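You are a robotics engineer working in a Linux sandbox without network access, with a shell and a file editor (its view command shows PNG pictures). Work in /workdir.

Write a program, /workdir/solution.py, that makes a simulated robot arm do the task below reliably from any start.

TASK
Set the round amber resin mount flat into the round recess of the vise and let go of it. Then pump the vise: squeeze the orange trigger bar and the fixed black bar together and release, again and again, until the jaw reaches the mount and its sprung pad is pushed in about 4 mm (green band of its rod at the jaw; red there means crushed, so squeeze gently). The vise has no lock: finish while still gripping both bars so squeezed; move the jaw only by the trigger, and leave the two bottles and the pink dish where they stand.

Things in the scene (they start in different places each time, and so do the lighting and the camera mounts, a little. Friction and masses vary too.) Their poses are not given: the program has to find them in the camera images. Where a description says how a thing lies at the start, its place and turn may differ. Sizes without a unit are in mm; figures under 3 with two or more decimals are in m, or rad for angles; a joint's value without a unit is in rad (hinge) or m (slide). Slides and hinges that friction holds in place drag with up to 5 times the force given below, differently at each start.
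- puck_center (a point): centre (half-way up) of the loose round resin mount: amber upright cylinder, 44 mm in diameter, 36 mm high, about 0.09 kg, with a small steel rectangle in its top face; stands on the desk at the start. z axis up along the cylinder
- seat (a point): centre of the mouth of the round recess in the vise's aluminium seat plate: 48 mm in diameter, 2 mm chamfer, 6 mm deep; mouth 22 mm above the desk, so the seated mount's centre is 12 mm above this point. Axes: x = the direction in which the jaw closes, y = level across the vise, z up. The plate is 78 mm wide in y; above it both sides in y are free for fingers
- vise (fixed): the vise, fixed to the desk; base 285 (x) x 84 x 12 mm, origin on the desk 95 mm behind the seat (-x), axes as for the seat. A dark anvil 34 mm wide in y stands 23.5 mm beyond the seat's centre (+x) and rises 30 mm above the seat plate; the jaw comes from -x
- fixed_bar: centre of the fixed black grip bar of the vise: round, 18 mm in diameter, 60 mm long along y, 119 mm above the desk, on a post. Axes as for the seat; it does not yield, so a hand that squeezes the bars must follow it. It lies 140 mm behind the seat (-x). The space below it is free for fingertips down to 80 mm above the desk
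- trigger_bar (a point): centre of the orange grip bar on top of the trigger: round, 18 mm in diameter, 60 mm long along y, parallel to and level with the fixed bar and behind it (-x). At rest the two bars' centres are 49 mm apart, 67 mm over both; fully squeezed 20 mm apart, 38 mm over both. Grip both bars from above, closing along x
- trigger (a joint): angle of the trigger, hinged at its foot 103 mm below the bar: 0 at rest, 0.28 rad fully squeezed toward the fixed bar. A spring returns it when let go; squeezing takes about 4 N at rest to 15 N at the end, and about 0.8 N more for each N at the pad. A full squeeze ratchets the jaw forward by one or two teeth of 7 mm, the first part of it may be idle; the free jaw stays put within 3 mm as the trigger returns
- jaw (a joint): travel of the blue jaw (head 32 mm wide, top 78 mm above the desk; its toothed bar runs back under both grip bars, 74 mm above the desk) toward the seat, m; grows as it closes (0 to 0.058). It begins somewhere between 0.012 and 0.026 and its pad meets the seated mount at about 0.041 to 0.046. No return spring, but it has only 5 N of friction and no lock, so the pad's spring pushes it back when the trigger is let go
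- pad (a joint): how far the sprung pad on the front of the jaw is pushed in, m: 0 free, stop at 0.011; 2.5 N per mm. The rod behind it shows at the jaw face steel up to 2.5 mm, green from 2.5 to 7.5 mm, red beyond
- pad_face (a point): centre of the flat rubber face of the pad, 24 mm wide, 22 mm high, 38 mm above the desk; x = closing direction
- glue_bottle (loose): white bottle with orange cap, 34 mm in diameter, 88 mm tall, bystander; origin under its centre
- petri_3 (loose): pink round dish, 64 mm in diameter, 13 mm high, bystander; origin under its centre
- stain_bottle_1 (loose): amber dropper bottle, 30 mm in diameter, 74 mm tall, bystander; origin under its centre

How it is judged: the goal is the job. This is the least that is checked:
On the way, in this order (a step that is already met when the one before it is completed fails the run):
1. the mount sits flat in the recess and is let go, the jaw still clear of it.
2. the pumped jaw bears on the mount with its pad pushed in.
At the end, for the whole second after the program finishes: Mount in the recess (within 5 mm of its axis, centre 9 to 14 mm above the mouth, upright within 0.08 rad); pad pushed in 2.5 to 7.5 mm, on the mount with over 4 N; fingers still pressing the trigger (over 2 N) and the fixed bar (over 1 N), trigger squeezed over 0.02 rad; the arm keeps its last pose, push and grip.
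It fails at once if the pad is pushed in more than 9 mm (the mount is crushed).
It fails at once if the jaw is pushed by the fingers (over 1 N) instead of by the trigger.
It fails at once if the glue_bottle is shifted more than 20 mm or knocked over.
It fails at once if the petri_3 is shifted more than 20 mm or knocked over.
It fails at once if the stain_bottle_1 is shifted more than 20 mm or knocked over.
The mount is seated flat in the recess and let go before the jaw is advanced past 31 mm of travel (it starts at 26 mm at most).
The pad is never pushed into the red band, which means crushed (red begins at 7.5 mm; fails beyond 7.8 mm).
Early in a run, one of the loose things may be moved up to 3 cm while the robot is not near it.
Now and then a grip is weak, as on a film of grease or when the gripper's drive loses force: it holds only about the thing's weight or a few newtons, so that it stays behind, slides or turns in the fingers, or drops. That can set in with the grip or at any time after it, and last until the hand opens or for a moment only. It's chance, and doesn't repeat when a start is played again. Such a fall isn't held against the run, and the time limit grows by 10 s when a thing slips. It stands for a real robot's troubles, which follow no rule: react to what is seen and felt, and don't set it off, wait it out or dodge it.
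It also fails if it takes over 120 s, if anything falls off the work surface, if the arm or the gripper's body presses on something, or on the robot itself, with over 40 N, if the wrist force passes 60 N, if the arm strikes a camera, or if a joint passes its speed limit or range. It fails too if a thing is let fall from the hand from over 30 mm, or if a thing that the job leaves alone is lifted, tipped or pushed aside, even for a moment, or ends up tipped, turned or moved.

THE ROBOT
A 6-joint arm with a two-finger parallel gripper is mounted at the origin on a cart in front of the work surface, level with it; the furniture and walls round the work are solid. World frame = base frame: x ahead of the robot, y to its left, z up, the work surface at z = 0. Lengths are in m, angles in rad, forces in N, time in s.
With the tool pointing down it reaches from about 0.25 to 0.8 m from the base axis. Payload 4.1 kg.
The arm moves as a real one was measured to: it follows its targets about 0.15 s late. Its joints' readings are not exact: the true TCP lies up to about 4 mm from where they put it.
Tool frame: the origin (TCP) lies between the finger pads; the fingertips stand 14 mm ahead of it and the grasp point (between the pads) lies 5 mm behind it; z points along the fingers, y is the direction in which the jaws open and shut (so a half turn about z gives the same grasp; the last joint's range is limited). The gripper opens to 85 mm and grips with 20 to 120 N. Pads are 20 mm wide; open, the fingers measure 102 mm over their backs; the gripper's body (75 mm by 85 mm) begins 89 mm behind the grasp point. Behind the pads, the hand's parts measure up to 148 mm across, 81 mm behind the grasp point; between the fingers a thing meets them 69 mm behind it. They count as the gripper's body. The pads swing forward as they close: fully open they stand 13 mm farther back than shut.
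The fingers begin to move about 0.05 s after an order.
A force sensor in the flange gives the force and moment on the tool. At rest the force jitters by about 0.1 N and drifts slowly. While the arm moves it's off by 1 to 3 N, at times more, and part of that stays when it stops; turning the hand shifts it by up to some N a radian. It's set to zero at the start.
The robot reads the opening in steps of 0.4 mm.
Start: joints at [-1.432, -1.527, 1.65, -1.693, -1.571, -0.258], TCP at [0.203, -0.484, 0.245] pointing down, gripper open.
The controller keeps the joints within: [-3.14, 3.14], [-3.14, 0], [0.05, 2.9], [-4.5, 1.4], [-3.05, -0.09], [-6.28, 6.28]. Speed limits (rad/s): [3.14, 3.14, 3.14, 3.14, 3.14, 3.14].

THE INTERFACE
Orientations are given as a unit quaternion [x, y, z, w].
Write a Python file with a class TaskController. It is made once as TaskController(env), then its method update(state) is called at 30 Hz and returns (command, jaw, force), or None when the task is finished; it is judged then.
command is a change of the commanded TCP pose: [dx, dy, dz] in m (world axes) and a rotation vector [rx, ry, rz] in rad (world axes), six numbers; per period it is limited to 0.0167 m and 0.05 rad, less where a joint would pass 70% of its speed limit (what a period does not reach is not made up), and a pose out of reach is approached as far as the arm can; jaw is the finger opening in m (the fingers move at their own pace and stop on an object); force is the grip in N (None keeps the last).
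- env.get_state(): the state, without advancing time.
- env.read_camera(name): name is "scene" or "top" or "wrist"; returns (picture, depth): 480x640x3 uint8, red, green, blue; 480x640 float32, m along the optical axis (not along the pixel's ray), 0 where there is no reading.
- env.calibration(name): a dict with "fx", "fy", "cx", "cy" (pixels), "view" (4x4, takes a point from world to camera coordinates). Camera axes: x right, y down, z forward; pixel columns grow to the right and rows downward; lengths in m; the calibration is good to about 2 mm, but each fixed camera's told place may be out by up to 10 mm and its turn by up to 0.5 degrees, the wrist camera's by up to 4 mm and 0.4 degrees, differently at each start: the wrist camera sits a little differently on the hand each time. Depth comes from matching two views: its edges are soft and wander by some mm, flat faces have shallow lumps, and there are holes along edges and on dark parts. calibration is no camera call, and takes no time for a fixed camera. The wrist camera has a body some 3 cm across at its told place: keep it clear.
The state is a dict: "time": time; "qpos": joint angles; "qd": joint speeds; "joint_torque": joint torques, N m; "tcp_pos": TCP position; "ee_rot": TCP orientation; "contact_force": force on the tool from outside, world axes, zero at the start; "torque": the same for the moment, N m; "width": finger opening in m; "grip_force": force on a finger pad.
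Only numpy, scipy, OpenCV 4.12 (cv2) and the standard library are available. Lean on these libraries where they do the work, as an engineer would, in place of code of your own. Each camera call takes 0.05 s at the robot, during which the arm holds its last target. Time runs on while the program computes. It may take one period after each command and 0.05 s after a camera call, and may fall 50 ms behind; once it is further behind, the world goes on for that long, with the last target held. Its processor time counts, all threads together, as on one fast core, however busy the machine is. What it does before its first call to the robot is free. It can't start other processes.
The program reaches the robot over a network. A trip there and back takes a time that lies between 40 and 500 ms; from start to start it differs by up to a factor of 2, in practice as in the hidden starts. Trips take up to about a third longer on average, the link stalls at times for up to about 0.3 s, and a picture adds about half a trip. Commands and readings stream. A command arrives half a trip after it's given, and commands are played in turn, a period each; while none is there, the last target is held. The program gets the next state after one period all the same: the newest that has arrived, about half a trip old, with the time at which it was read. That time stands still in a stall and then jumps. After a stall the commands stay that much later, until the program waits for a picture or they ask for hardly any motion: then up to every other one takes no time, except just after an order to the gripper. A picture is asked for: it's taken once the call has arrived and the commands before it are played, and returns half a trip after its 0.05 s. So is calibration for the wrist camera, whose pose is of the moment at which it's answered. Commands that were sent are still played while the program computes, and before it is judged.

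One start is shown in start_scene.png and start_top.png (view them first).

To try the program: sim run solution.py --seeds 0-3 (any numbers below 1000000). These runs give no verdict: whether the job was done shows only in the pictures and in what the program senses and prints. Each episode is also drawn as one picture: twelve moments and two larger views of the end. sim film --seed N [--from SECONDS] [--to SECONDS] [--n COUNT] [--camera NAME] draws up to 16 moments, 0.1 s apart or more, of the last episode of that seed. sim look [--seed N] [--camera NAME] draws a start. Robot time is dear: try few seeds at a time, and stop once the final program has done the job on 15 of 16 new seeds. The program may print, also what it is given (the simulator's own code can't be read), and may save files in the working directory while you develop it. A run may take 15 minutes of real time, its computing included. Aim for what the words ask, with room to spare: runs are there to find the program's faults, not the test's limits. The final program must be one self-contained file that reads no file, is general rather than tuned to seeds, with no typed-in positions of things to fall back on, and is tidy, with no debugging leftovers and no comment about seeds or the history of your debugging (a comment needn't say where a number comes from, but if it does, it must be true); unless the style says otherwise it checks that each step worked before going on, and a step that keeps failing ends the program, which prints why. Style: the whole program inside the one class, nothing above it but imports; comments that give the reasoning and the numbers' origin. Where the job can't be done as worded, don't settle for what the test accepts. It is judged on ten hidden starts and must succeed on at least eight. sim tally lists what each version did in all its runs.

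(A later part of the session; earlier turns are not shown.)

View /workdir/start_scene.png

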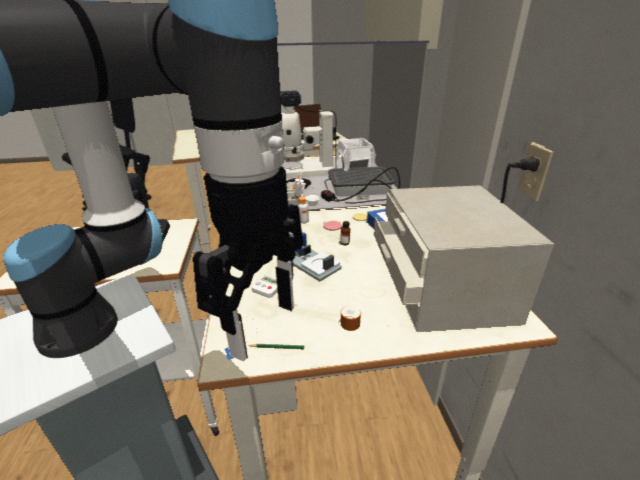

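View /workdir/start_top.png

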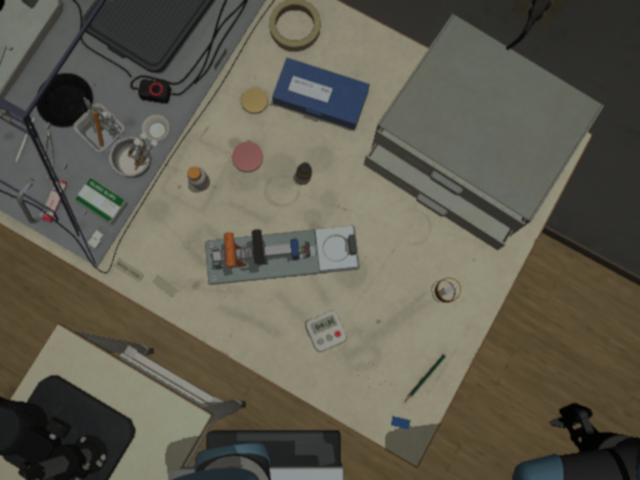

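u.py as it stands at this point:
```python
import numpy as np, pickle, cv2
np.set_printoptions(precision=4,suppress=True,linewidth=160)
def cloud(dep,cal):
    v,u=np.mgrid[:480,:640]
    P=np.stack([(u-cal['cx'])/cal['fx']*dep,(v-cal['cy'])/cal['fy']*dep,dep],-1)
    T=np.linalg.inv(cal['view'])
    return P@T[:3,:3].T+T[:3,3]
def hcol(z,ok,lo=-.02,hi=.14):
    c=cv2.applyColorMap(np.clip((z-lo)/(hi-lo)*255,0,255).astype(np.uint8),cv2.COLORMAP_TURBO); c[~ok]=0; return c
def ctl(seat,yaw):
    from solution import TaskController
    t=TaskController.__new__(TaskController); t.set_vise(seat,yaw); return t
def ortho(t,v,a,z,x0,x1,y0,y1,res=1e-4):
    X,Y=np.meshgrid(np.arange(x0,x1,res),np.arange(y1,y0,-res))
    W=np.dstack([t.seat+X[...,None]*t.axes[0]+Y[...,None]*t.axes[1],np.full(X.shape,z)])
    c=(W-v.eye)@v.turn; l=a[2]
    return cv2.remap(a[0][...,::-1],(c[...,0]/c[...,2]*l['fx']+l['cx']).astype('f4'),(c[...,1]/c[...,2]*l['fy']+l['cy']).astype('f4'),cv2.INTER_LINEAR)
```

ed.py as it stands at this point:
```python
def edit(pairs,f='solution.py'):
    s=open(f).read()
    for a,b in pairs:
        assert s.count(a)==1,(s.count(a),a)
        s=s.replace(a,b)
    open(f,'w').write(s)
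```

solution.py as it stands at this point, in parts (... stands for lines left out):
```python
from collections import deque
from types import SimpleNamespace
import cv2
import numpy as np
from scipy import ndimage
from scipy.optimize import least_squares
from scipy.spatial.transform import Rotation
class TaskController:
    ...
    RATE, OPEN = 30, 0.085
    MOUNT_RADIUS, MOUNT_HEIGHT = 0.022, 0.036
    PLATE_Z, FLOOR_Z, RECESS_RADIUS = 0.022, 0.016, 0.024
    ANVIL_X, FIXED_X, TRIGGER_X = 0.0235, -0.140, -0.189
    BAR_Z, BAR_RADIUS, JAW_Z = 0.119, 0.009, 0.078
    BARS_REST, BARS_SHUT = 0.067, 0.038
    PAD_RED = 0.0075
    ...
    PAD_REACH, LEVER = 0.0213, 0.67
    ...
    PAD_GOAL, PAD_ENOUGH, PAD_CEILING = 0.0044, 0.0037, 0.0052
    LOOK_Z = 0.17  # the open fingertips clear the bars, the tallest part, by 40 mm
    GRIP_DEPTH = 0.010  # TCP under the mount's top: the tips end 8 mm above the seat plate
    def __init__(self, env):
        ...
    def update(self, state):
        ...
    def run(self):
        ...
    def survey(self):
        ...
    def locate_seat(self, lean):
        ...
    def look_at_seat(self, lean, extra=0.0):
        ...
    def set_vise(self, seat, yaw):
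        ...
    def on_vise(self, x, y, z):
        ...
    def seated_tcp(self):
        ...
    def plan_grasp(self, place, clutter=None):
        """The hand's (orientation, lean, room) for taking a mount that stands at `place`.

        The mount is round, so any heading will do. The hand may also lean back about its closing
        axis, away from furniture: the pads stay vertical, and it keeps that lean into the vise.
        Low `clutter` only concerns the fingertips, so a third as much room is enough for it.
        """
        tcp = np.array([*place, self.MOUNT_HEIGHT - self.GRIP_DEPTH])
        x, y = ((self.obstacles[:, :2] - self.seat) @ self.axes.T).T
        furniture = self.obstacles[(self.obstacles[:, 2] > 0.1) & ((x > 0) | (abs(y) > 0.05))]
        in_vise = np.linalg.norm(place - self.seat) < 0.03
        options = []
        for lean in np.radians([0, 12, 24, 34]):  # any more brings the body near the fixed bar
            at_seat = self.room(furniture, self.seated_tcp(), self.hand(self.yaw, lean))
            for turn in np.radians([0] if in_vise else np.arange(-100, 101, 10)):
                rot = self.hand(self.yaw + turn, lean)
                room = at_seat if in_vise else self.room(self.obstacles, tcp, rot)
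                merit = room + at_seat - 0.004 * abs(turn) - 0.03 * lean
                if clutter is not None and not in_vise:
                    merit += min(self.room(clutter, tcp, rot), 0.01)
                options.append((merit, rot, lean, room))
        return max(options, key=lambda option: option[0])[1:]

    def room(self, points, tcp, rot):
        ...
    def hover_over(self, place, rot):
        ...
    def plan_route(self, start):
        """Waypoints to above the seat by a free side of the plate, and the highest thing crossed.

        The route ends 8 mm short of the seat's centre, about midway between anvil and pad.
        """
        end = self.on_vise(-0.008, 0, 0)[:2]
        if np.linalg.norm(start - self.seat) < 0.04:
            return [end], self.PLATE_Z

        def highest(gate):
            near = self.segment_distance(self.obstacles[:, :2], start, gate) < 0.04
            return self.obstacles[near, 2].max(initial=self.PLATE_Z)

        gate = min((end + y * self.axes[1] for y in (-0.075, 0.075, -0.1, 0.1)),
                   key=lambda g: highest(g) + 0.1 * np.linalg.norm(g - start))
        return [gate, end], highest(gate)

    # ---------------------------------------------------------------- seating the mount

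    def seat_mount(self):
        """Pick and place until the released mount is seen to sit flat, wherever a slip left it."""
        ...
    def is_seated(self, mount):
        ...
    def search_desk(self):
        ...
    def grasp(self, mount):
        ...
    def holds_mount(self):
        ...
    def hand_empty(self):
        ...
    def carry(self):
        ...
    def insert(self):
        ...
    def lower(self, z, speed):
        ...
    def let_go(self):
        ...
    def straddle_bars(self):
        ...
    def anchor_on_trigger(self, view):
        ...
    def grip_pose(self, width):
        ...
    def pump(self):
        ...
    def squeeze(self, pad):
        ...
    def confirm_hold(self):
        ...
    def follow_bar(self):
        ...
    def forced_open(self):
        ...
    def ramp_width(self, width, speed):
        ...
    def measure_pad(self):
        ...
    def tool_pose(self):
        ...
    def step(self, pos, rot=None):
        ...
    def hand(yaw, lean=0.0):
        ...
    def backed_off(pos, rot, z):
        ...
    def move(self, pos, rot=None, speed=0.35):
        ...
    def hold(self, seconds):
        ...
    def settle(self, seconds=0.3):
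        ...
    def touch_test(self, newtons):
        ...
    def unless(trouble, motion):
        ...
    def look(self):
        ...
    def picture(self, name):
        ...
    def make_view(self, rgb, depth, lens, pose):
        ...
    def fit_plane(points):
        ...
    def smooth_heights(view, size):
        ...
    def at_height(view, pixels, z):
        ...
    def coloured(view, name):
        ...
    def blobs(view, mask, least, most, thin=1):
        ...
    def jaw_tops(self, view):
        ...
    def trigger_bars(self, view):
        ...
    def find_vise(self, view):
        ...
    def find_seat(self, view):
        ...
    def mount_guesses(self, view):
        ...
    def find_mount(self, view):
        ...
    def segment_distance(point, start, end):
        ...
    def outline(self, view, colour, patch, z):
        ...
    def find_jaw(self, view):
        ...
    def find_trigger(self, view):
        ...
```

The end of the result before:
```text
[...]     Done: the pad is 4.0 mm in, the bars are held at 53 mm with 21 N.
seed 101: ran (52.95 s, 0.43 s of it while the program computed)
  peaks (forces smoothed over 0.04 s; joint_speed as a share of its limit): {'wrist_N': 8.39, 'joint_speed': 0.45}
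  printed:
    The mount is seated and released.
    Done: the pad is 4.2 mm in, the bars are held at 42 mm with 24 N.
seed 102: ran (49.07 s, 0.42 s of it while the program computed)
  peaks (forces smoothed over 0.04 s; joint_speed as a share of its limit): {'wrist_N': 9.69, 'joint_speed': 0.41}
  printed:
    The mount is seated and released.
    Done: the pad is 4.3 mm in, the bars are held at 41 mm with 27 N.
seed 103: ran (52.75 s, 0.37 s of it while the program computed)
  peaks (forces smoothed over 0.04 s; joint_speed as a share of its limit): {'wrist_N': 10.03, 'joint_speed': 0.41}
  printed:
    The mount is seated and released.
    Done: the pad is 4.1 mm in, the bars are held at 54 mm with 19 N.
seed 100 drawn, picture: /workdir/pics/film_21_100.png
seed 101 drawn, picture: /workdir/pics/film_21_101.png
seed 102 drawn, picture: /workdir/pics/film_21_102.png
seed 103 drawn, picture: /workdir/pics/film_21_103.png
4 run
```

```bash
cd /workdir; sim run solution.py --seeds 104-107; cat > mont.py <<'E'
import cv2,numpy as np,glob,sys,os
I=[]
for s in range(int(sys.argv[1]),int(sys.argv[1])+8):
    i=cv2.imread(max(glob.glob(f'pics/film_*_{s}.png'),key=os.path.getmtime))[675:]
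    i=np.hstack([i[100:420,:520],i[70:390,720:1120]]).copy(); cv2.putText(i,str(s),(5,25),0,.8,(0,0,255),2); I.append(i)
cv2.imwrite('m.png',np.vstack([np.hstack(I[k:k+2]) for k in range(0,8,2)]))
E
python3 mont.py 100
```

View /workdir/m.png

```text
seed 104: ran (51.18 s, 0.43 s of it while the program computed)
  peaks (forces smoothed over 0.04 s; joint_speed as a share of its limit): {'wrist_N': 8.61, 'joint_speed': 0.41}
  printed:
    The mount is seated and released.
    Done: the pad is 4.0 mm in, the bars are held at 54 mm with 17 N.
seed 105: ran (58.21 s, 0.46 s of it while the program computed)
  peaks (forces smoothed over 0.04 s; joint_speed as a share of its limit): {'wrist_N': 12.06, 'joint_speed': 0.44}
  printed:
    The mount is seated and released.
    Done: the pad is 4.0 mm in, the bars are held at 51 mm with 24 N.
seed 106: ran (7.95 s, 0.51 s of it while the program computed)
  peaks (forces smoothed over 0.04 s; joint_speed as a share of its limit): {'wrist_N': 1.14, 'joint_speed': 0.32}
  printed:
    Giving up: the hand has no room round the mount.
seed 107: ran (55.49 s, 0.45 s of it while the program computed)
  peaks (forces smoothed over 0.04 s; joint_speed as a share of its limit): {'wrist_N': 13.02, 'joint_speed': 0.42}
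  printed:
    The mount is seated and released.
    Done: the pad is 4.2 mm in, the bars are held at 42 mm with 24 N.
seed 104 drawn, picture: /workdir/pics/film_25_104.png
seed 105 drawn, picture: /workdir/pics/film_25_105.png
seed 106 drawn, picture: /workdir/pics/film_25_106.png
seed 107 drawn, picture: /workdir/pics/film_25_107.png
4 run
```

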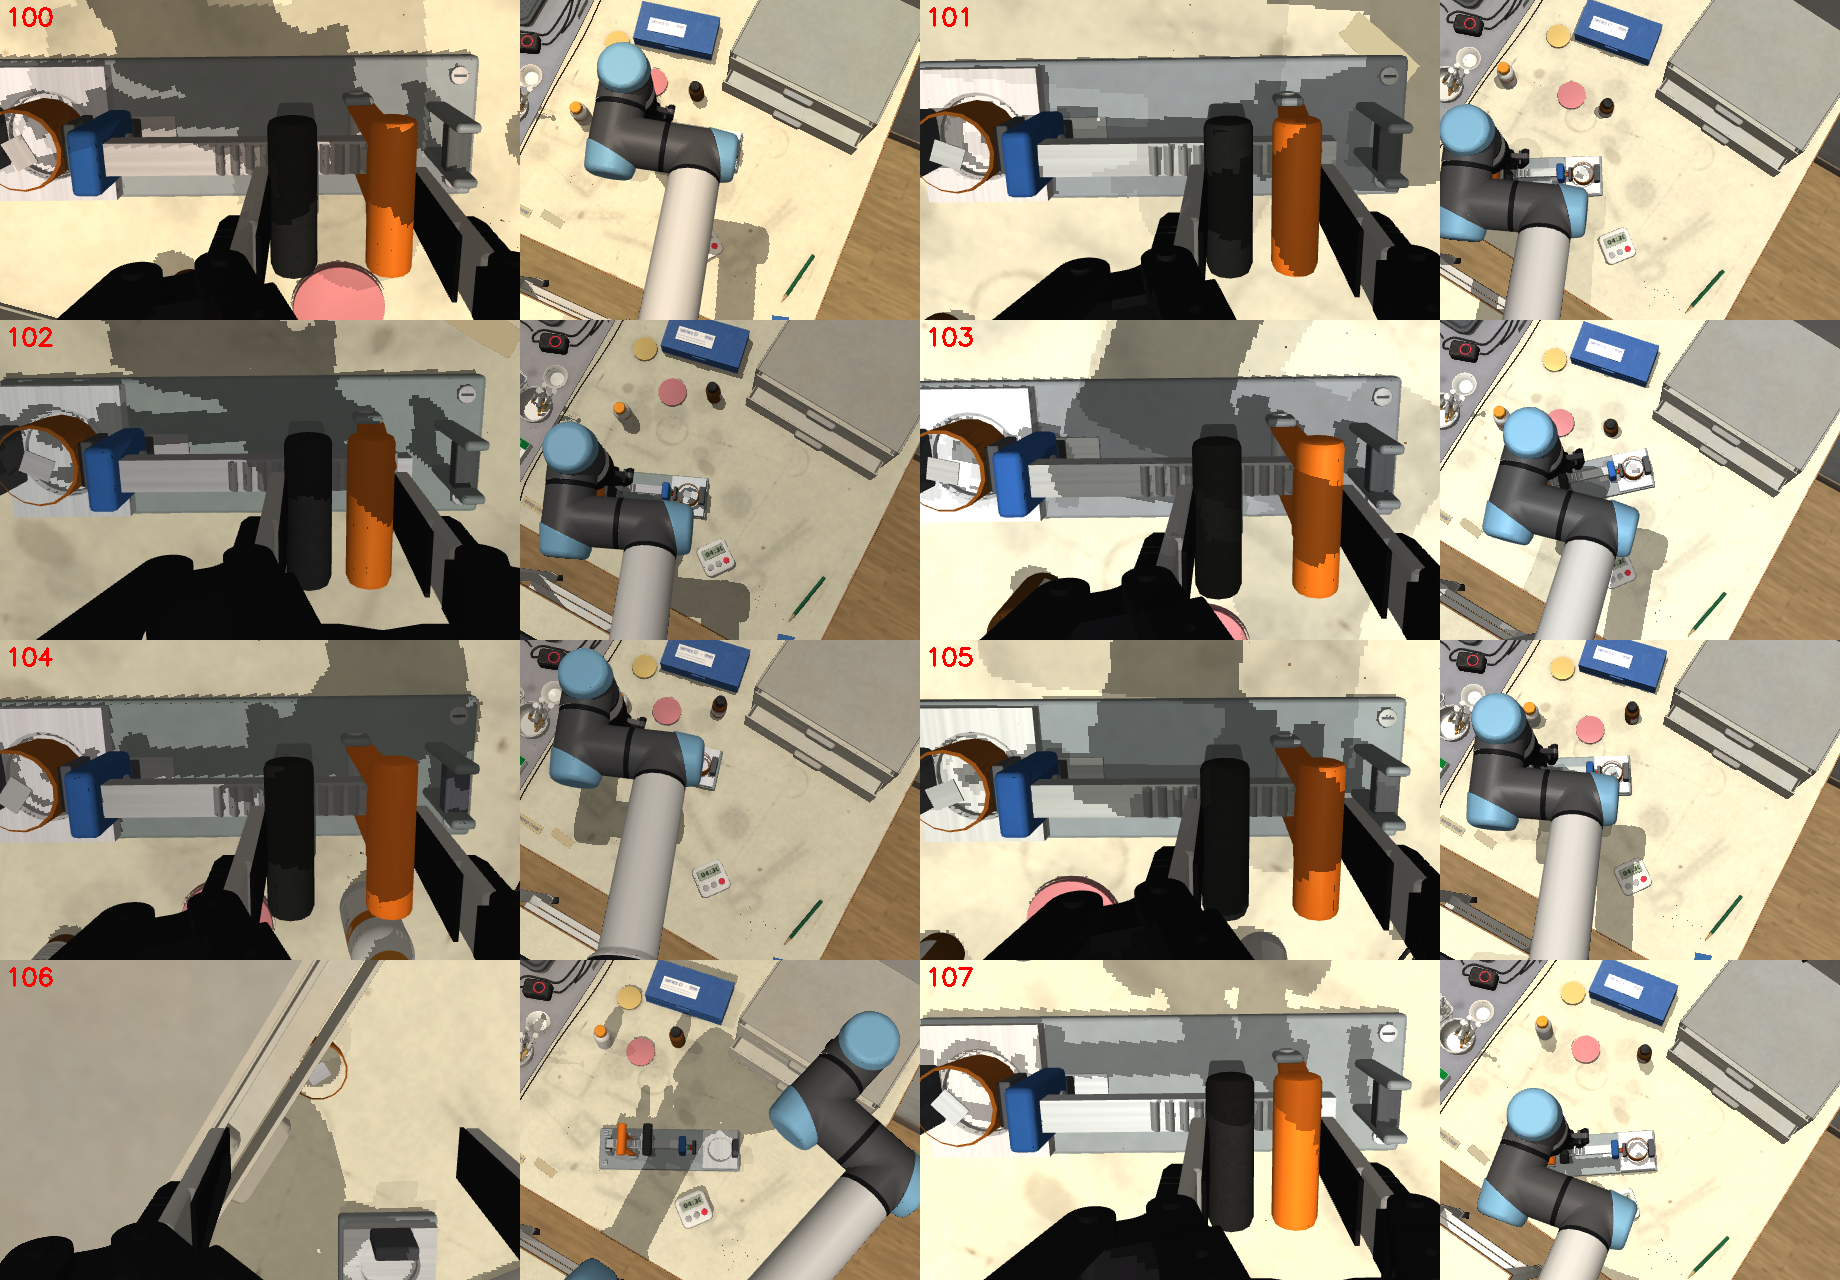

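```bash
cd /workdir; cat solution.py part_dbg.txt > dev.py; sim run dev.py --seeds 106 | tee o.txt; cp $(grep -o '/workdir/d/r.*pkl' o.txt) d/k106.pkl
cat > a8.py <<'E'
from u import *
o=np.full((900,1800,3),255,np.uint8)
n=np.array([np.cos(np.radians(-33)),np.sin(np.radians(-33))]); b=np.array([-n[1],n[0]])
sh,L,seat,yaw=pickle.load(open('d/k106.pkl','rb')); t=ctl(seat,yaw)
m=t.find_mount(t.make_view(*sh[-1][1])).xy
v0=t.make_view(*sh[0][1]); off=seat-t.find_vise(v0)[0]; print(m,off)
s23=pickle.load(open('d/r1899.pkl','rb'))[0]
for v,c,d in ((v0,(0,0,255),off),(t.make_view(*s23[7][1]),(255,0,0),0),(t.make_view(*sh[-1][1]),(0,150,0),0)):
    z=t.smooth_heights(v,3); ok=np.isfinite(v.z)&(z>.01)&(z<.23); P=v.xy[ok]+d-m; z=z[ok]; k=(abs(P@b)<.075)
    st=1 if v is v0 else 9
    for x,y,zz in zip((P@n)[k][::st],(P@b)[k][::st],z[k][::st]):
        if abs(x)<.12: cv2.circle(o,(int(450+x*3500),int(880-zz*3500)),1,c,-1)
        if abs(x)<.12 and zz<.15: cv2.circle(o,(int(1350+x*3500),int(450-y*3500)),1,c,-1)
cv2.rectangle(o,(450-77,880-126),(450+77,880),(0,0,0)); cv2.circle(o,(1350,450),77,(0,0,0))
for a in (34,45):
    a=np.radians(a); ax=np.array([-np.sin(a),np.cos(a)]); xx=np.array([np.cos(a),np.sin(a)])
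    pts=[(-.014,-.012),(-.014,.012),(.03,.012),(.03,.02),(.09,.02),(.09,.04),(.15,.04),(.15,.086),(.2,.086)]
    cv2.polylines(o,[np.array([[450,880]+(np.array([0,.03])+s*ax+x*xx)*[3500,-3500] for s,x in pts]).astype(int)],False,(0,0,0))
cv2.imwrite('m.png',o)
E
python3 a8.py
```

View /workdir/m.png

```text
seed 106: ran (7.92 s, 0.48 s of it while the program computed)
  peaks (forces smoothed over 0.04 s; joint_speed as a share of its limit): {'wrist_N': 1.14, 'joint_speed': 0.32}
  printed:
    3.8 seat [ 0.5112 -0.1815] [ 0.5051 -0.1963] -1.599
    4.2 plan [ 0.5667 -0.3568] [  0. -92.] 0.0
    6.2 mount [ 0.5679 -0.3544] seat [171.2  61.6] hand [-2.5  1.1] top 36.2 z 219.4 [ 0.12 -0.03] w 84.9 g 0.0
    6.2 plan [ 0.5679 -0.3544] [  0. -92.] 0.0
    Giving up: the hand has no room round the mount.
    /workdir/d/r2334.pkl
seed 106 drawn, picture: /workdir/pics/film_26_106.png
1 run
[ 0.5679 -0.3544] [0.0062 0.0148]
```

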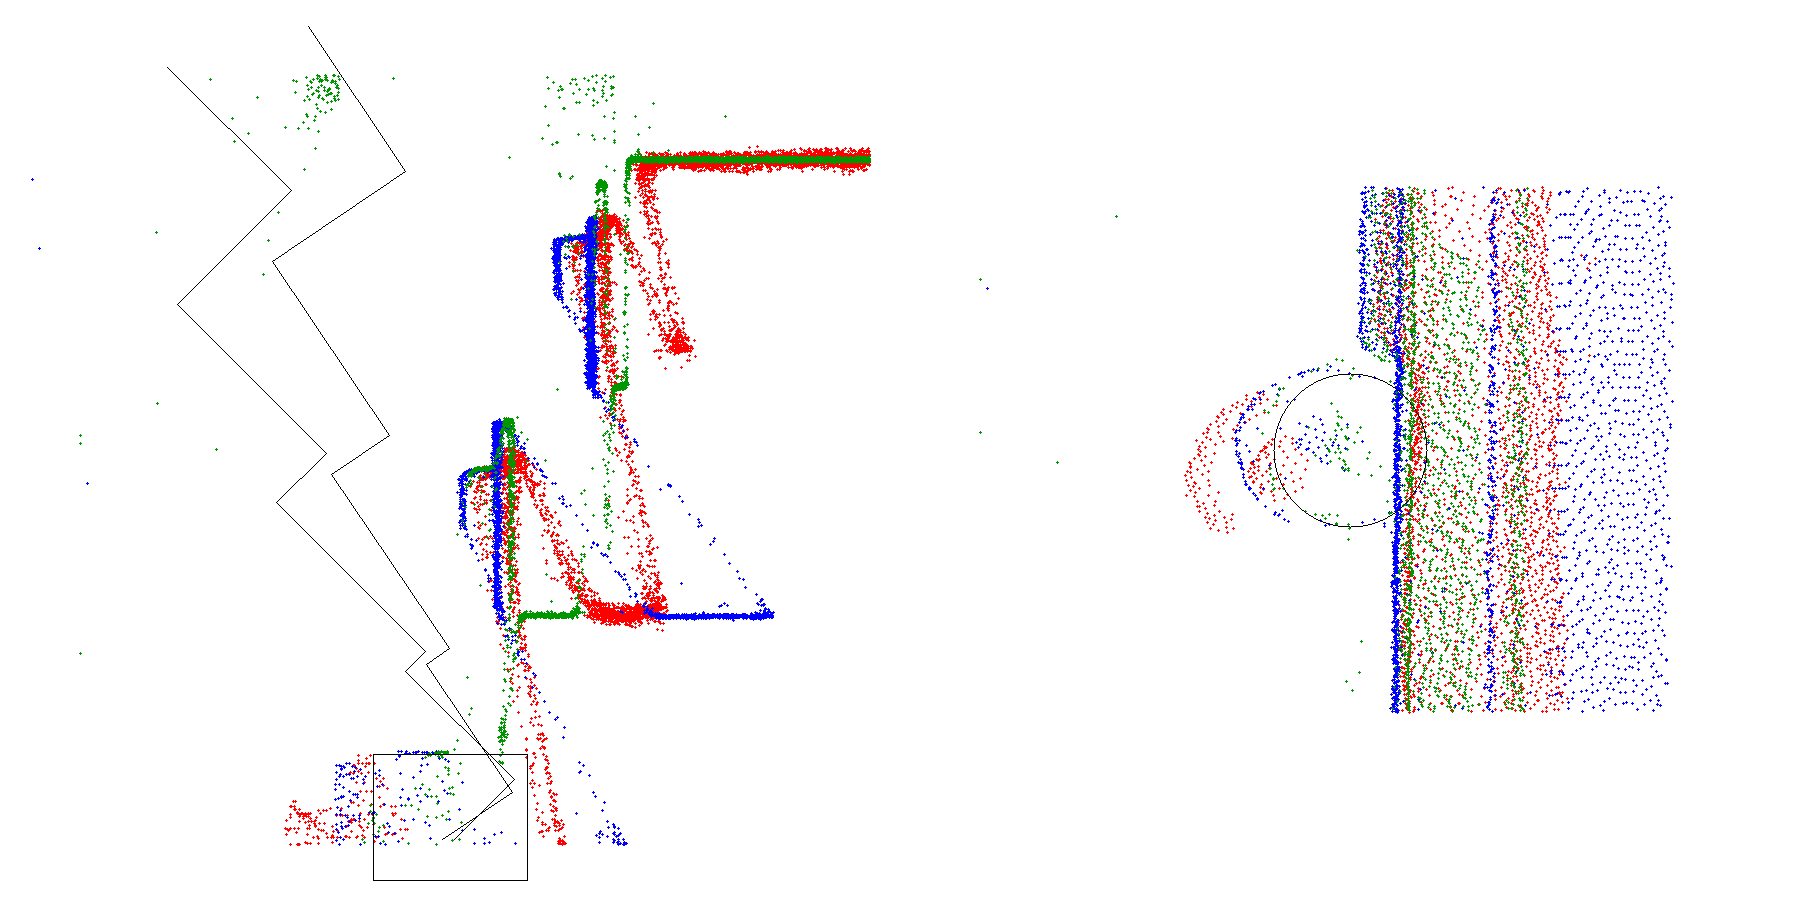

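```bash
cd /workdir; python3 - <<'E'
from ed import edit
edit([('''                merit = room + at_seat - 0.004 * abs(turn) - 0.03 * lean
''','''                # The first 15 mm of room outweigh any preference for a plain, upright hand.
                merit = room + at_seat + 10 * min(room, 0.015) - 0.004 * abs(turn) - 0.03 * lean
''')])
from u import *
for f in ('d/k106.pkl','d/r1894.pkl'):
    sh,L,seat,yaw=pickle.load(open(f,'rb')); t=ctl(seat,yaw)
    t.picture=lambda n:t.make_view(*sh[0][1]); t.survey(); t.obstacles[:,:2]+=seat-t.seat; t.set_vise(seat,yaw)
    print(f,seat)
    for x in (.60,.585,.568,.54,.5,.45):
        row=[]
        for y in (-.2,-.24,-.28,-.32,-.354,-.39):
            r,l,m=t.plan_grasp(np.array([x,y])); row.append('%4d/%2d/%2d'%(r.as_euler('xyz',degrees=True)[2],round(np.degrees(l)),m*1e3))
        print(x,*row)
E
cat solution.py part_dbg.txt > dev.py; sim run dev.py --seeds 106 | grep -v ' pad -'
```

```text
d/k106.pkl [ 0.5112 -0.1815]
seed 106: ran (56.69 s, 0.55 s of it while the program computed)
  peaks (forces smoothed over 0.04 s; joint_speed as a share of its limit): {'wrist_N': 8.41, 'joint_speed': 0.52}
  printed:
    3.8 seat [ 0.5112 -0.1815] [ 0.5051 -0.1963] -1.599
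    4.2 plan [ 0.5667 -0.3568] [-34. -32.] 0.016
    7.2 mount [ 0.5689 -0.3524] seat [169.2  62.5] hand [ 57.3 109.2] top 36.3 z 219.4 [-0.05  0.02] w 84.9 g 0.0
    7.2 plan [ 0.5689 -0.3524] [-34. -32.] 0.017
    10.2 seat [ 0.5122 -0.182 ] [ 0.5112 -0.1815] -1.599
    14.5 mount [ 0.5688 -0.3531] seat [169.4  61.4] hand [11.2 18.1] top 36.3 z 61.3 [0.01 0.01] w 84.9 g 0.0
    17.7 route [-0.008  0.075] 0.022
    22.2 mount [ 0.5121 -0.1739] seat [-8.1 -0.4] hand [-0.1 -0.4] top 79.2 z 73.0 [-0.02  0.01] w 41.7 g 27.4
    27.0 mount [ 0.5121 -0.1812] seat [-0.8 -0.2] hand [-0.3 -0.6] top 60.8 z 54.8 [-0.02  0.  ] w 41.7 g 27.4
    32.8 mount [ 0.5132 -0.1811] seat [-0.9  0.9] hand [82.8  0.3] top 52.4 z 170.0 [-0.02  0.01] w 84.9 g 0.0
    The mount is seated and released.
    49.6 pad 1.12 w 38.4/38.0 g 14.9/27 give -0.06 0.30
    51.4 pad 1.22 w 72.0/72.0 g 0.0/27 give 0.00 -0.00
    53.0 pad 1.20 w 61.3/61.1 g 9.7/27 give 0.25 0.24
    54.3 pad 3.88 w 55.4/55.1 g 15.0/27 give -0.18 0.26
    55.2 pad 3.84 w 55.4/55.1 g 15.0/27 give -0.11 0.26
    Done: the pad is 3.8 mm in, the bars are held at 55 mm with 15 N.
    /workdir/d/r2390.pkl
seed 106 drawn, picture: /workdir/pics/film_27_106.png
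1 run
Traceback (most recent call last):
  File "<stdin>", line 14, in <module>
  File "/workdir/solution.py", line 135, in plan_grasp
    at_seat = self.room(furniture, self.seated_tcp(), self.hand(self.yaw, lean))
  File "/workdir/solution.py", line 152, in room
    (self.hand_eye[0, 3], 0.02, 0.035, 0.15)]
     ^^^^^^^^^^^^^
AttributeError: 'TaskController' object has no attribute 'hand_eye'
```

```bash
cd /workdir; python3 - <<'E'
from ed import edit
edit([('''        gate = min((end + y * self.axes[1] for y in (-0.075, 0.075, -0.1, 0.1)),
                   key=lambda g: highest(g) + 0.1 * np.linalg.norm(g - start))
''','''        def cost(gate):
            # Low and short, and with a wide berth: a bottle may have been moved since the survey.
            berth = self.segment_distance(beside, (start + gate) / 2, gate).min(initial=0.1)
            return highest(gate) + 0.1 * np.linalg.norm(gate - start) - berth

        beside = self.obstacles[abs((self.obstacles[:, :2] - self.seat) @ self.axes[1]) > 0.05, :2]
        gate = min((end + y * self.axes[1] for y in (-0.075, 0.075, -0.1, 0.1)), key=cost)
''')])
from u import *
for f in ('d/k106.pkl','d/r1899.pkl'):
    sh,L,seat,yaw=pickle.load(open(f,'rb')); t=ctl(seat,yaw); t.hand_eye=np.eye(4); t.hand_eye[0,3]=.0665
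    t.picture=lambda n:t.make_view(*sh[0][1]); t.survey(); t.obstacles[:,:2]+=seat-t.seat; t.set_vise(seat,yaw)
    print(f,seat)
    for x in (.585,.568,.54,.5,.45):
        row=[]
        for y in (-.24,-.28,-.32,-.354,-.39):
            p=np.array([x,y]); r,l,m=t.plan_grasp(p); ro,h=t.plan_route(p-.1*r.apply([0,0,1])[:2]); row.append('%4d/%2d/%2d g%4d h%3d |'%(r.as_euler('xyz',degrees=True)[2],round(np.degrees(l)),m*1e3,round((ro[0]-seat)@t.axes[1]*1e3),h*1e3))
        print('%.3f'%x,*row)
E
awk 'length>100{print FILENAME": "FNR}' solution.py
```

```text
d/k106.pkl [ 0.5112 -0.1815]
0.585  -51/12/30 g  75 h 22 |  -41/24/30 g  75 h 22 |  -31/34/19 g  75 h 22 |  -31/34/ 4 g-100 h 22 |  -91/ 0/ 0 g-100 h207 |
0.568  -61/12/30 g  75 h 22 |  -51/24/30 g  75 h 22 |  -31/24/27 g  75 h 22 |  -31/34/16 g-100 h 22 |  -91/ 0/ 0 g -75 h206 |
0.540  -51/ 0/29 g  75 h 22 |  -71/12/30 g  75 h 22 |  -31/12/27 g-100 h 22 |  -31/24/30 g -75 h 22 |  -31/24/17 g -75 h 22 |
0.500  -91/ 0/17 g -75 h 45 |  -91/ 0/30 g-100 h 22 |  178/ 0/30 g -75 h 22 |  -51/12/30 g -75 h 22 |  -31/12/26 g -75 h 22 |
0.450 -111/ 0/30 g -75 h 22 |  -91/ 0/30 g -75 h 22 |  -91/ 0/30 g -75 h 22 |  -91/ 0/30 g -75 h 22 |  -71/ 0/30 g -75 h 22 |
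d/r1899.pkl [ 0.6079 -0.095 ]
0.585  -53/12/29 g-100 h 22 |  -43/24/30 g -75 h 22 |  -33/34/18 g -75 h 22 | -103/ 0/ 0 g-100 h205 | -103/ 0/ 0 g-100 h208 |
0.568  -63/12/30 g -75 h 22 |  -53/24/30 g -75 h 22 |  -33/24/25 g -75 h 22 |  -33/34/13 g -75 h 22 | -103/ 0/ 0 g-100 h207 |
0.540  -83/ 0/30 g -75 h 22 |  156/ 0/28 g -75 h 22 |  -53/24/30 g -75 h 22 |  -33/24/30 g -75 h 22 |  -33/34/19 g -75 h 22 |
0.500 -103/ 0/30 g -75 h 22 | -113/ 0/30 g -75 h 22 |  176/ 0/30 g -75 h 22 |  -53/12/30 g -75 h 22 |  -43/24/30 g -75 h 22 |
0.450 -103/ 0/30 g-100 h 22 | -103/ 0/30 g-100 h 22 | -103/ 0/30 g-100 h 22 | -103/ 0/30 g-100 h 22 |  -63/ 0/30 g -75 h 22 |
```

```bash
cd /workdir; md5sum solution.py; sim run solution.py --seeds 200-203 | grep -v drawn
```

```text
858019b66595abc93b4d90eac96364ed  solution.py
seed 200: ran (52.46 s, 0.33 s of it while the program computed)
  peaks (forces smoothed over 0.04 s; joint_speed as a share of its limit): {'wrist_N': 8.54, 'joint_speed': 0.41}
  printed:
    The mount is seated and released.
    Done: the pad is 4.2 mm in, the bars are held at 42 mm with 21 N.
seed 201: ran (49.76 s, 0.45 s of it while the program computed)
  peaks (forces smoothed over 0.04 s; joint_speed as a share of its limit): {'wrist_N': 8.74, 'joint_speed': 0.41}
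  printed:
    The mount is seated and released.
    Done: the pad is 4.2 mm in, the bars are held at 42 mm with 24 N.
seed 202: ran (49.48 s, 0.38 s of it while the program computed)
  peaks (forces smoothed over 0.04 s; joint_speed as a share of its limit): {'wrist_N': 9.78, 'joint_speed': 0.42}
  printed:
    The mount is seated and released.
    Done: the pad is 4.3 mm in, the bars are held at 42 mm with 20 N.
seed 203: ran (50.48 s, 0.33 s of it while the program computed)
  peaks (forces smoothed over 0.04 s; joint_speed as a share of its limit): {'wrist_N': 11.3, 'joint_speed': 0.41}
  printed:
    The mount is seated and released.
    Done: the pad is 4.0 mm in, the bars are held at 52 mm with 22 N.
4 run
```

```bash
cd /workdir; sim run solution.py --seeds 204-207 | grep -v drawn; python3 mont.py 200
```

View /workdir/m.png

```text
seed 204: ran (43.6 s, 0.34 s of it while the program computed)
  peaks (forces smoothed over 0.04 s; joint_speed as a share of its limit): {'wrist_N': 10.51, 'joint_speed': 0.42}
  printed:
    The mount is seated and released.
    Done: the pad is 3.7 mm in, the bars are held at 43 mm with 23 N.
seed 205: ran (50.84 s, 0.39 s of it while the program computed)
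  peaks (forces smoothed over 0.04 s; joint_speed as a share of its limit): {'wrist_N': 10.25, 'joint_speed': 0.42}
  printed:
    The mount is seated and released.
    Done: the pad is 3.9 mm in, the bars are held at 55 mm with 17 N.
seed 206: ran (51.53 s, 0.38 s of it while the program computed)
  peaks (forces smoothed over 0.04 s; joint_speed as a share of its limit): {'wrist_N': 12.54, 'joint_speed': 0.43}
  printed:
    The mount is seated and released.
    Done: the pad is 4.0 mm in, the bars are held at 53 mm with 21 N.
seed 207: ran (52.22 s, 0.36 s of it while the program computed)
  peaks (forces smoothed over 0.04 s; joint_speed as a share of its limit): {'wrist_N': 9.49, 'joint_speed': 0.38}
  printed:
    The mount is seated and released.
    Done: the pad is 4.1 mm in, the bars are held at 53 mm with 20 N.
4 run
```

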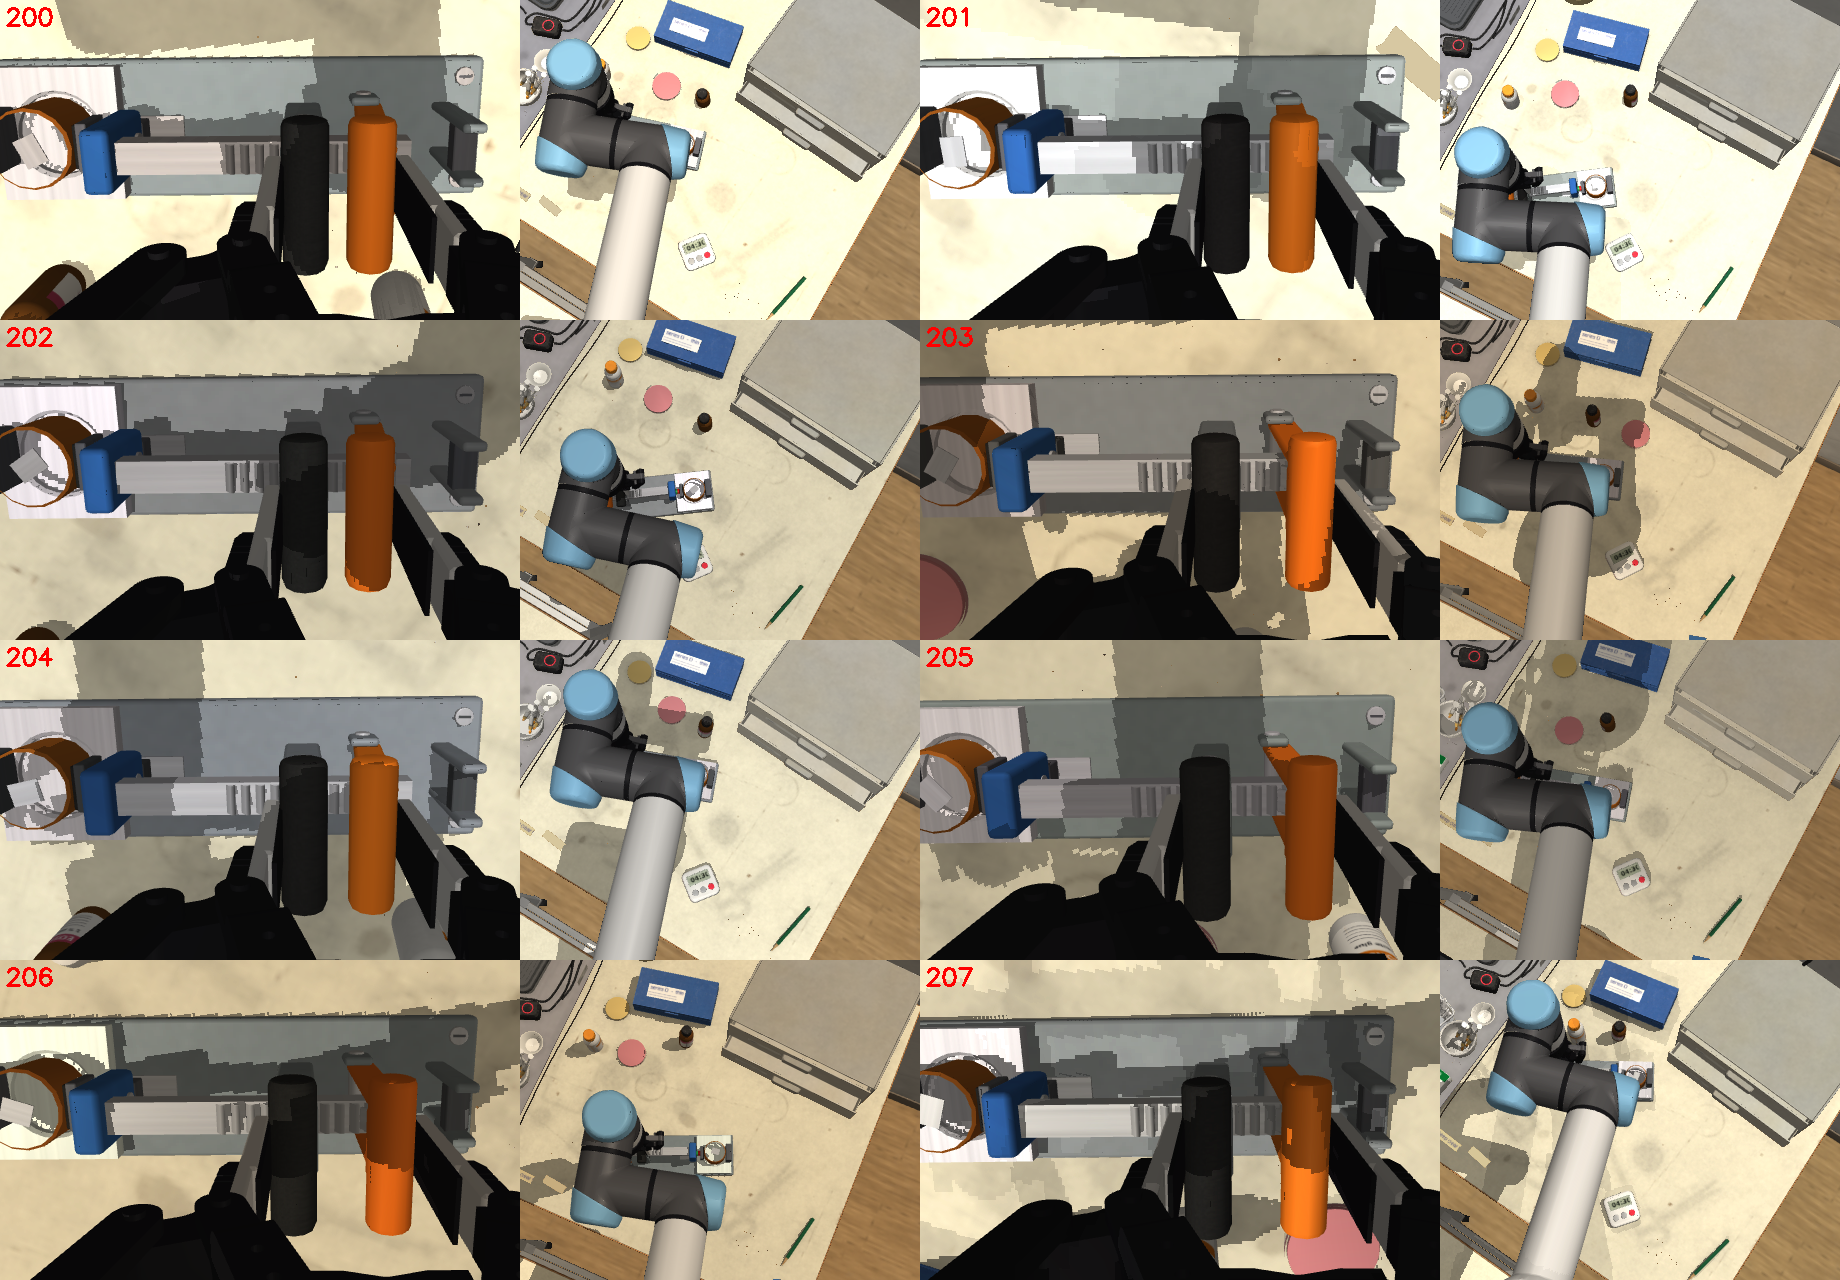

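```bash
cd /workdir; sim run solution.py --seeds 208-211 | grep -v drawn
```

```text
seed 208: ran (51.73 s, 0.36 s of it while the program computed)
  peaks (forces smoothed over 0.04 s; joint_speed as a share of its limit): {'wrist_N': 11.02, 'joint_speed': 0.43}
  printed:
    The mount is seated and released.
    Done: the pad is 4.2 mm in, the bars are held at 42 mm with 24 N.
seed 209: ran (51.28 s, 0.37 s of it while the program computed)
  peaks (forces smoothed over 0.04 s; joint_speed as a share of its limit): {'wrist_N': 10.38, 'joint_speed': 0.42}
  printed:
    The mount is seated and released.
    Done: the pad is 4.2 mm in, the bars are held at 41 mm with 25 N.
seed 210: ran (45.73 s, 0.33 s of it while the program computed)
  peaks (forces smoothed over 0.04 s; joint_speed as a share of its limit): {'wrist_N': 8.42, 'joint_speed': 0.38}
  printed:
    The mount is seated and released.
    Done: the pad is 4.2 mm in, the bars are held at 42 mm with 24 N.
seed 211: ran (51.73 s, 0.29 s of it while the program computed)
  peaks (forces smoothed over 0.04 s; joint_speed as a share of its limit): {'wrist_N': 9.59, 'joint_speed': 0.38}
  printed:
    The mount is seated and released.
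    Done: the pad is 4.2 mm in, the bars are held at 42 mm with 24 N.
4 run
```

```bash
cd /workdir; md5sum solution.py; sim run solution.py --seeds 212-215 | grep -v drawn; python3 mont.py 208; sim tally
```

View /workdir/m.png

```text
858019b66595abc93b4d90eac96364ed  solution.py
seed 212: ran (50.08 s, 0.28 s of it while the program computed)
  peaks (forces smoothed over 0.04 s; joint_speed as a share of its limit): {'wrist_N': 9.88, 'joint_speed': 0.42}
  printed:
    The mount is seated and released.
    Done: the pad is 4.3 mm in, the bars are held at 42 mm with 22 N.
seed 213: ran (48.48 s, 0.4 s of it while the program computed)
  peaks (forces smoothed over 0.04 s; joint_speed as a share of its limit): {'wrist_N': 15.17, 'joint_speed': 0.4}
  printed:
    The mount is seated and released.
    Done: the pad is 4.3 mm in, the bars are held at 42 mm with 25 N.
seed 214: ran (48.85 s, 0.31 s of it while the program computed)
  peaks (forces smoothed over 0.04 s; joint_speed as a share of its limit): {'wrist_N': 9.19, 'joint_speed': 0.4}
  printed:
    The mount is seated and released.
    Done: the pad is 4.1 mm in, the bars are held at 53 mm with 21 N.
seed 215: ran (49.63 s, 0.46 s of it while the program computed)
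  peaks (forces smoothed over 0.04 s; joint_speed as a share of its limit): {'wrist_N': 9.6, 'joint_speed': 0.41}
  printed:
    The mount is seated and released.
    Done: the pad is 4.2 mm in, the bars are held at 41 mm with 25 N.
4 run
versions 1-1: 2 runs
version 2, g1.py: 1 runs, on seeds 1; peak wrist force 1 N, highest fall 0 mm, largest shift of a thing to be left alone 0 mm
version 3, dev.py: 1 runs, on seeds 1; peak wrist force 20 N, highest fall 0 mm, largest shift of a thing to be left alone 0 mm
version 4, dev.py: 2 runs, on seeds 2-3; peak wrist force 18 N, highest fall 0 mm, largest shift of a thing to be left alone 1 mm
version 5, dev.py: 4 runs, on seeds 4-7; peak wrist force 59 N, highest fall 0 mm, largest shift of a thing to be left alone 1 mm
version 6, dev.py: 1 runs, on seeds 6; peak wrist force 10 N, highest fall 0 mm, largest shift of a thing to be left alone 0 mm
version 7, dev.py: 4 runs, on seeds 21,23,35,41; peak wrist force 14 N, highest fall 0 mm, largest shift of a thing to be left alone 1 mm
version 8, inj.py: 1 runs, on seeds 8; peak wrist force 20 N, highest fall 0 mm, largest shift of a thing to be left alone 0 mm
version 9, inj.py: 1 runs, on seeds 20; peak wrist force 13 N, highest fall 0 mm, largest shift of a thing to be left alone 0 mm
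version 10, solution.py: 8 runs, on seeds 100-107; peak wrist force 13 N, highest fall 0 mm, largest shift of a thing to be left alone 1 mm
version 11, dev.py: 1 runs, on seeds 106; peak wrist force 1 N, highest fall 0 mm, largest shift of a thing to be left alone 0 mm
version 12, dev.py: 1 runs, on seeds 106; peak wrist force 8 N, highest fall 0 mm, largest shift of a thing to be left alone 0 mm
version 13, solution.py as it stands: 16 runs, on seeds 200-215; peak wrist force 15 N, highest fall 0 mm, largest shift of a thing to be left alone 1 mm
```

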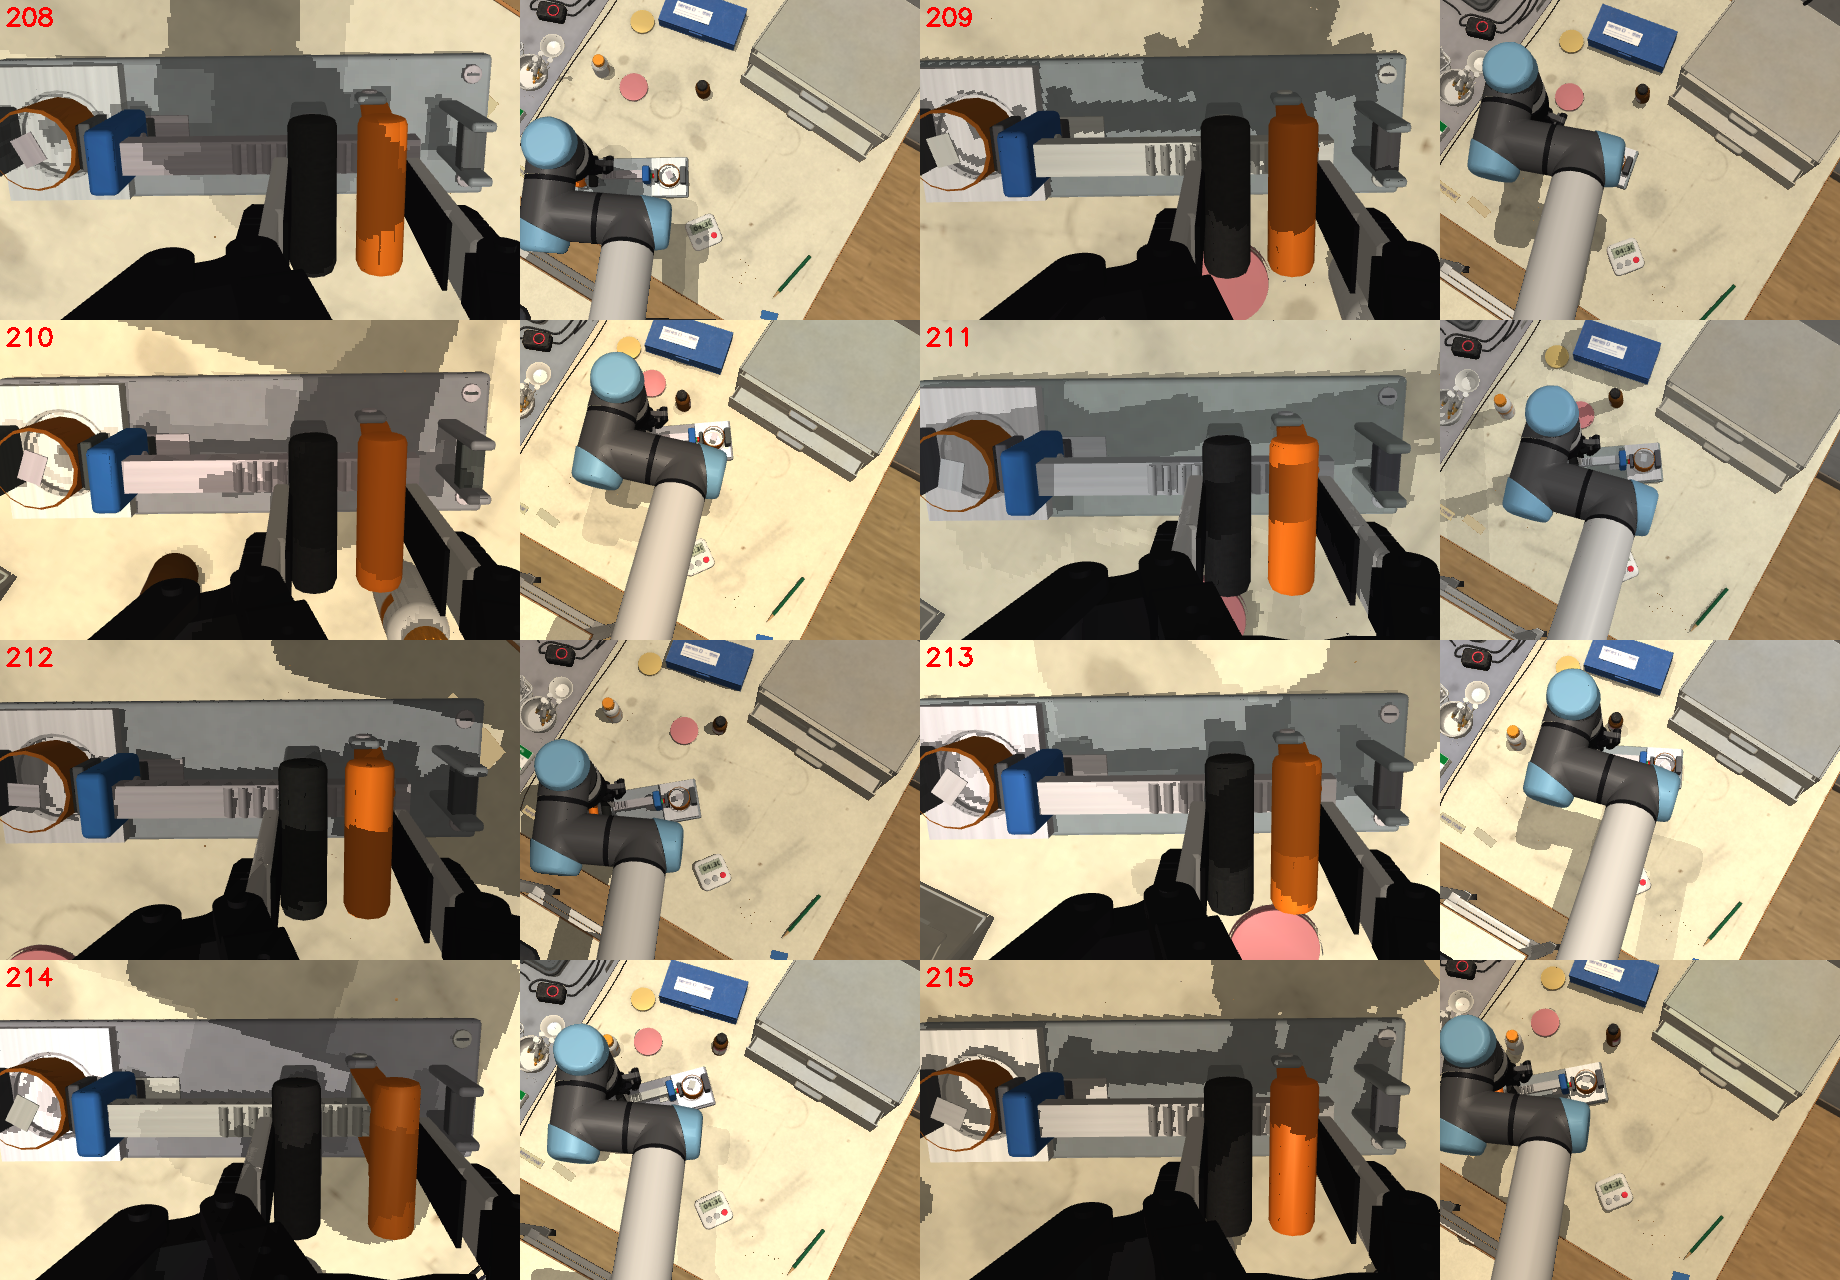

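```bash
cd /workdir; rm -rf d __pycache__ a[1-8].py g0.py g1.py per.py dev.py inj.py ed.py u.py mont.py part_*.txt looks.txt o.txt m.png m2.png m3.png; grep -niE 'seed|dbg|debug|pickle|[^_]open\(' solution.py; md5sum solution.py; ls
```

```text
858019b66595abc93b4d90eac96364ed  solution.py
pics
solution.py
start_scene.png
start_top.png
```

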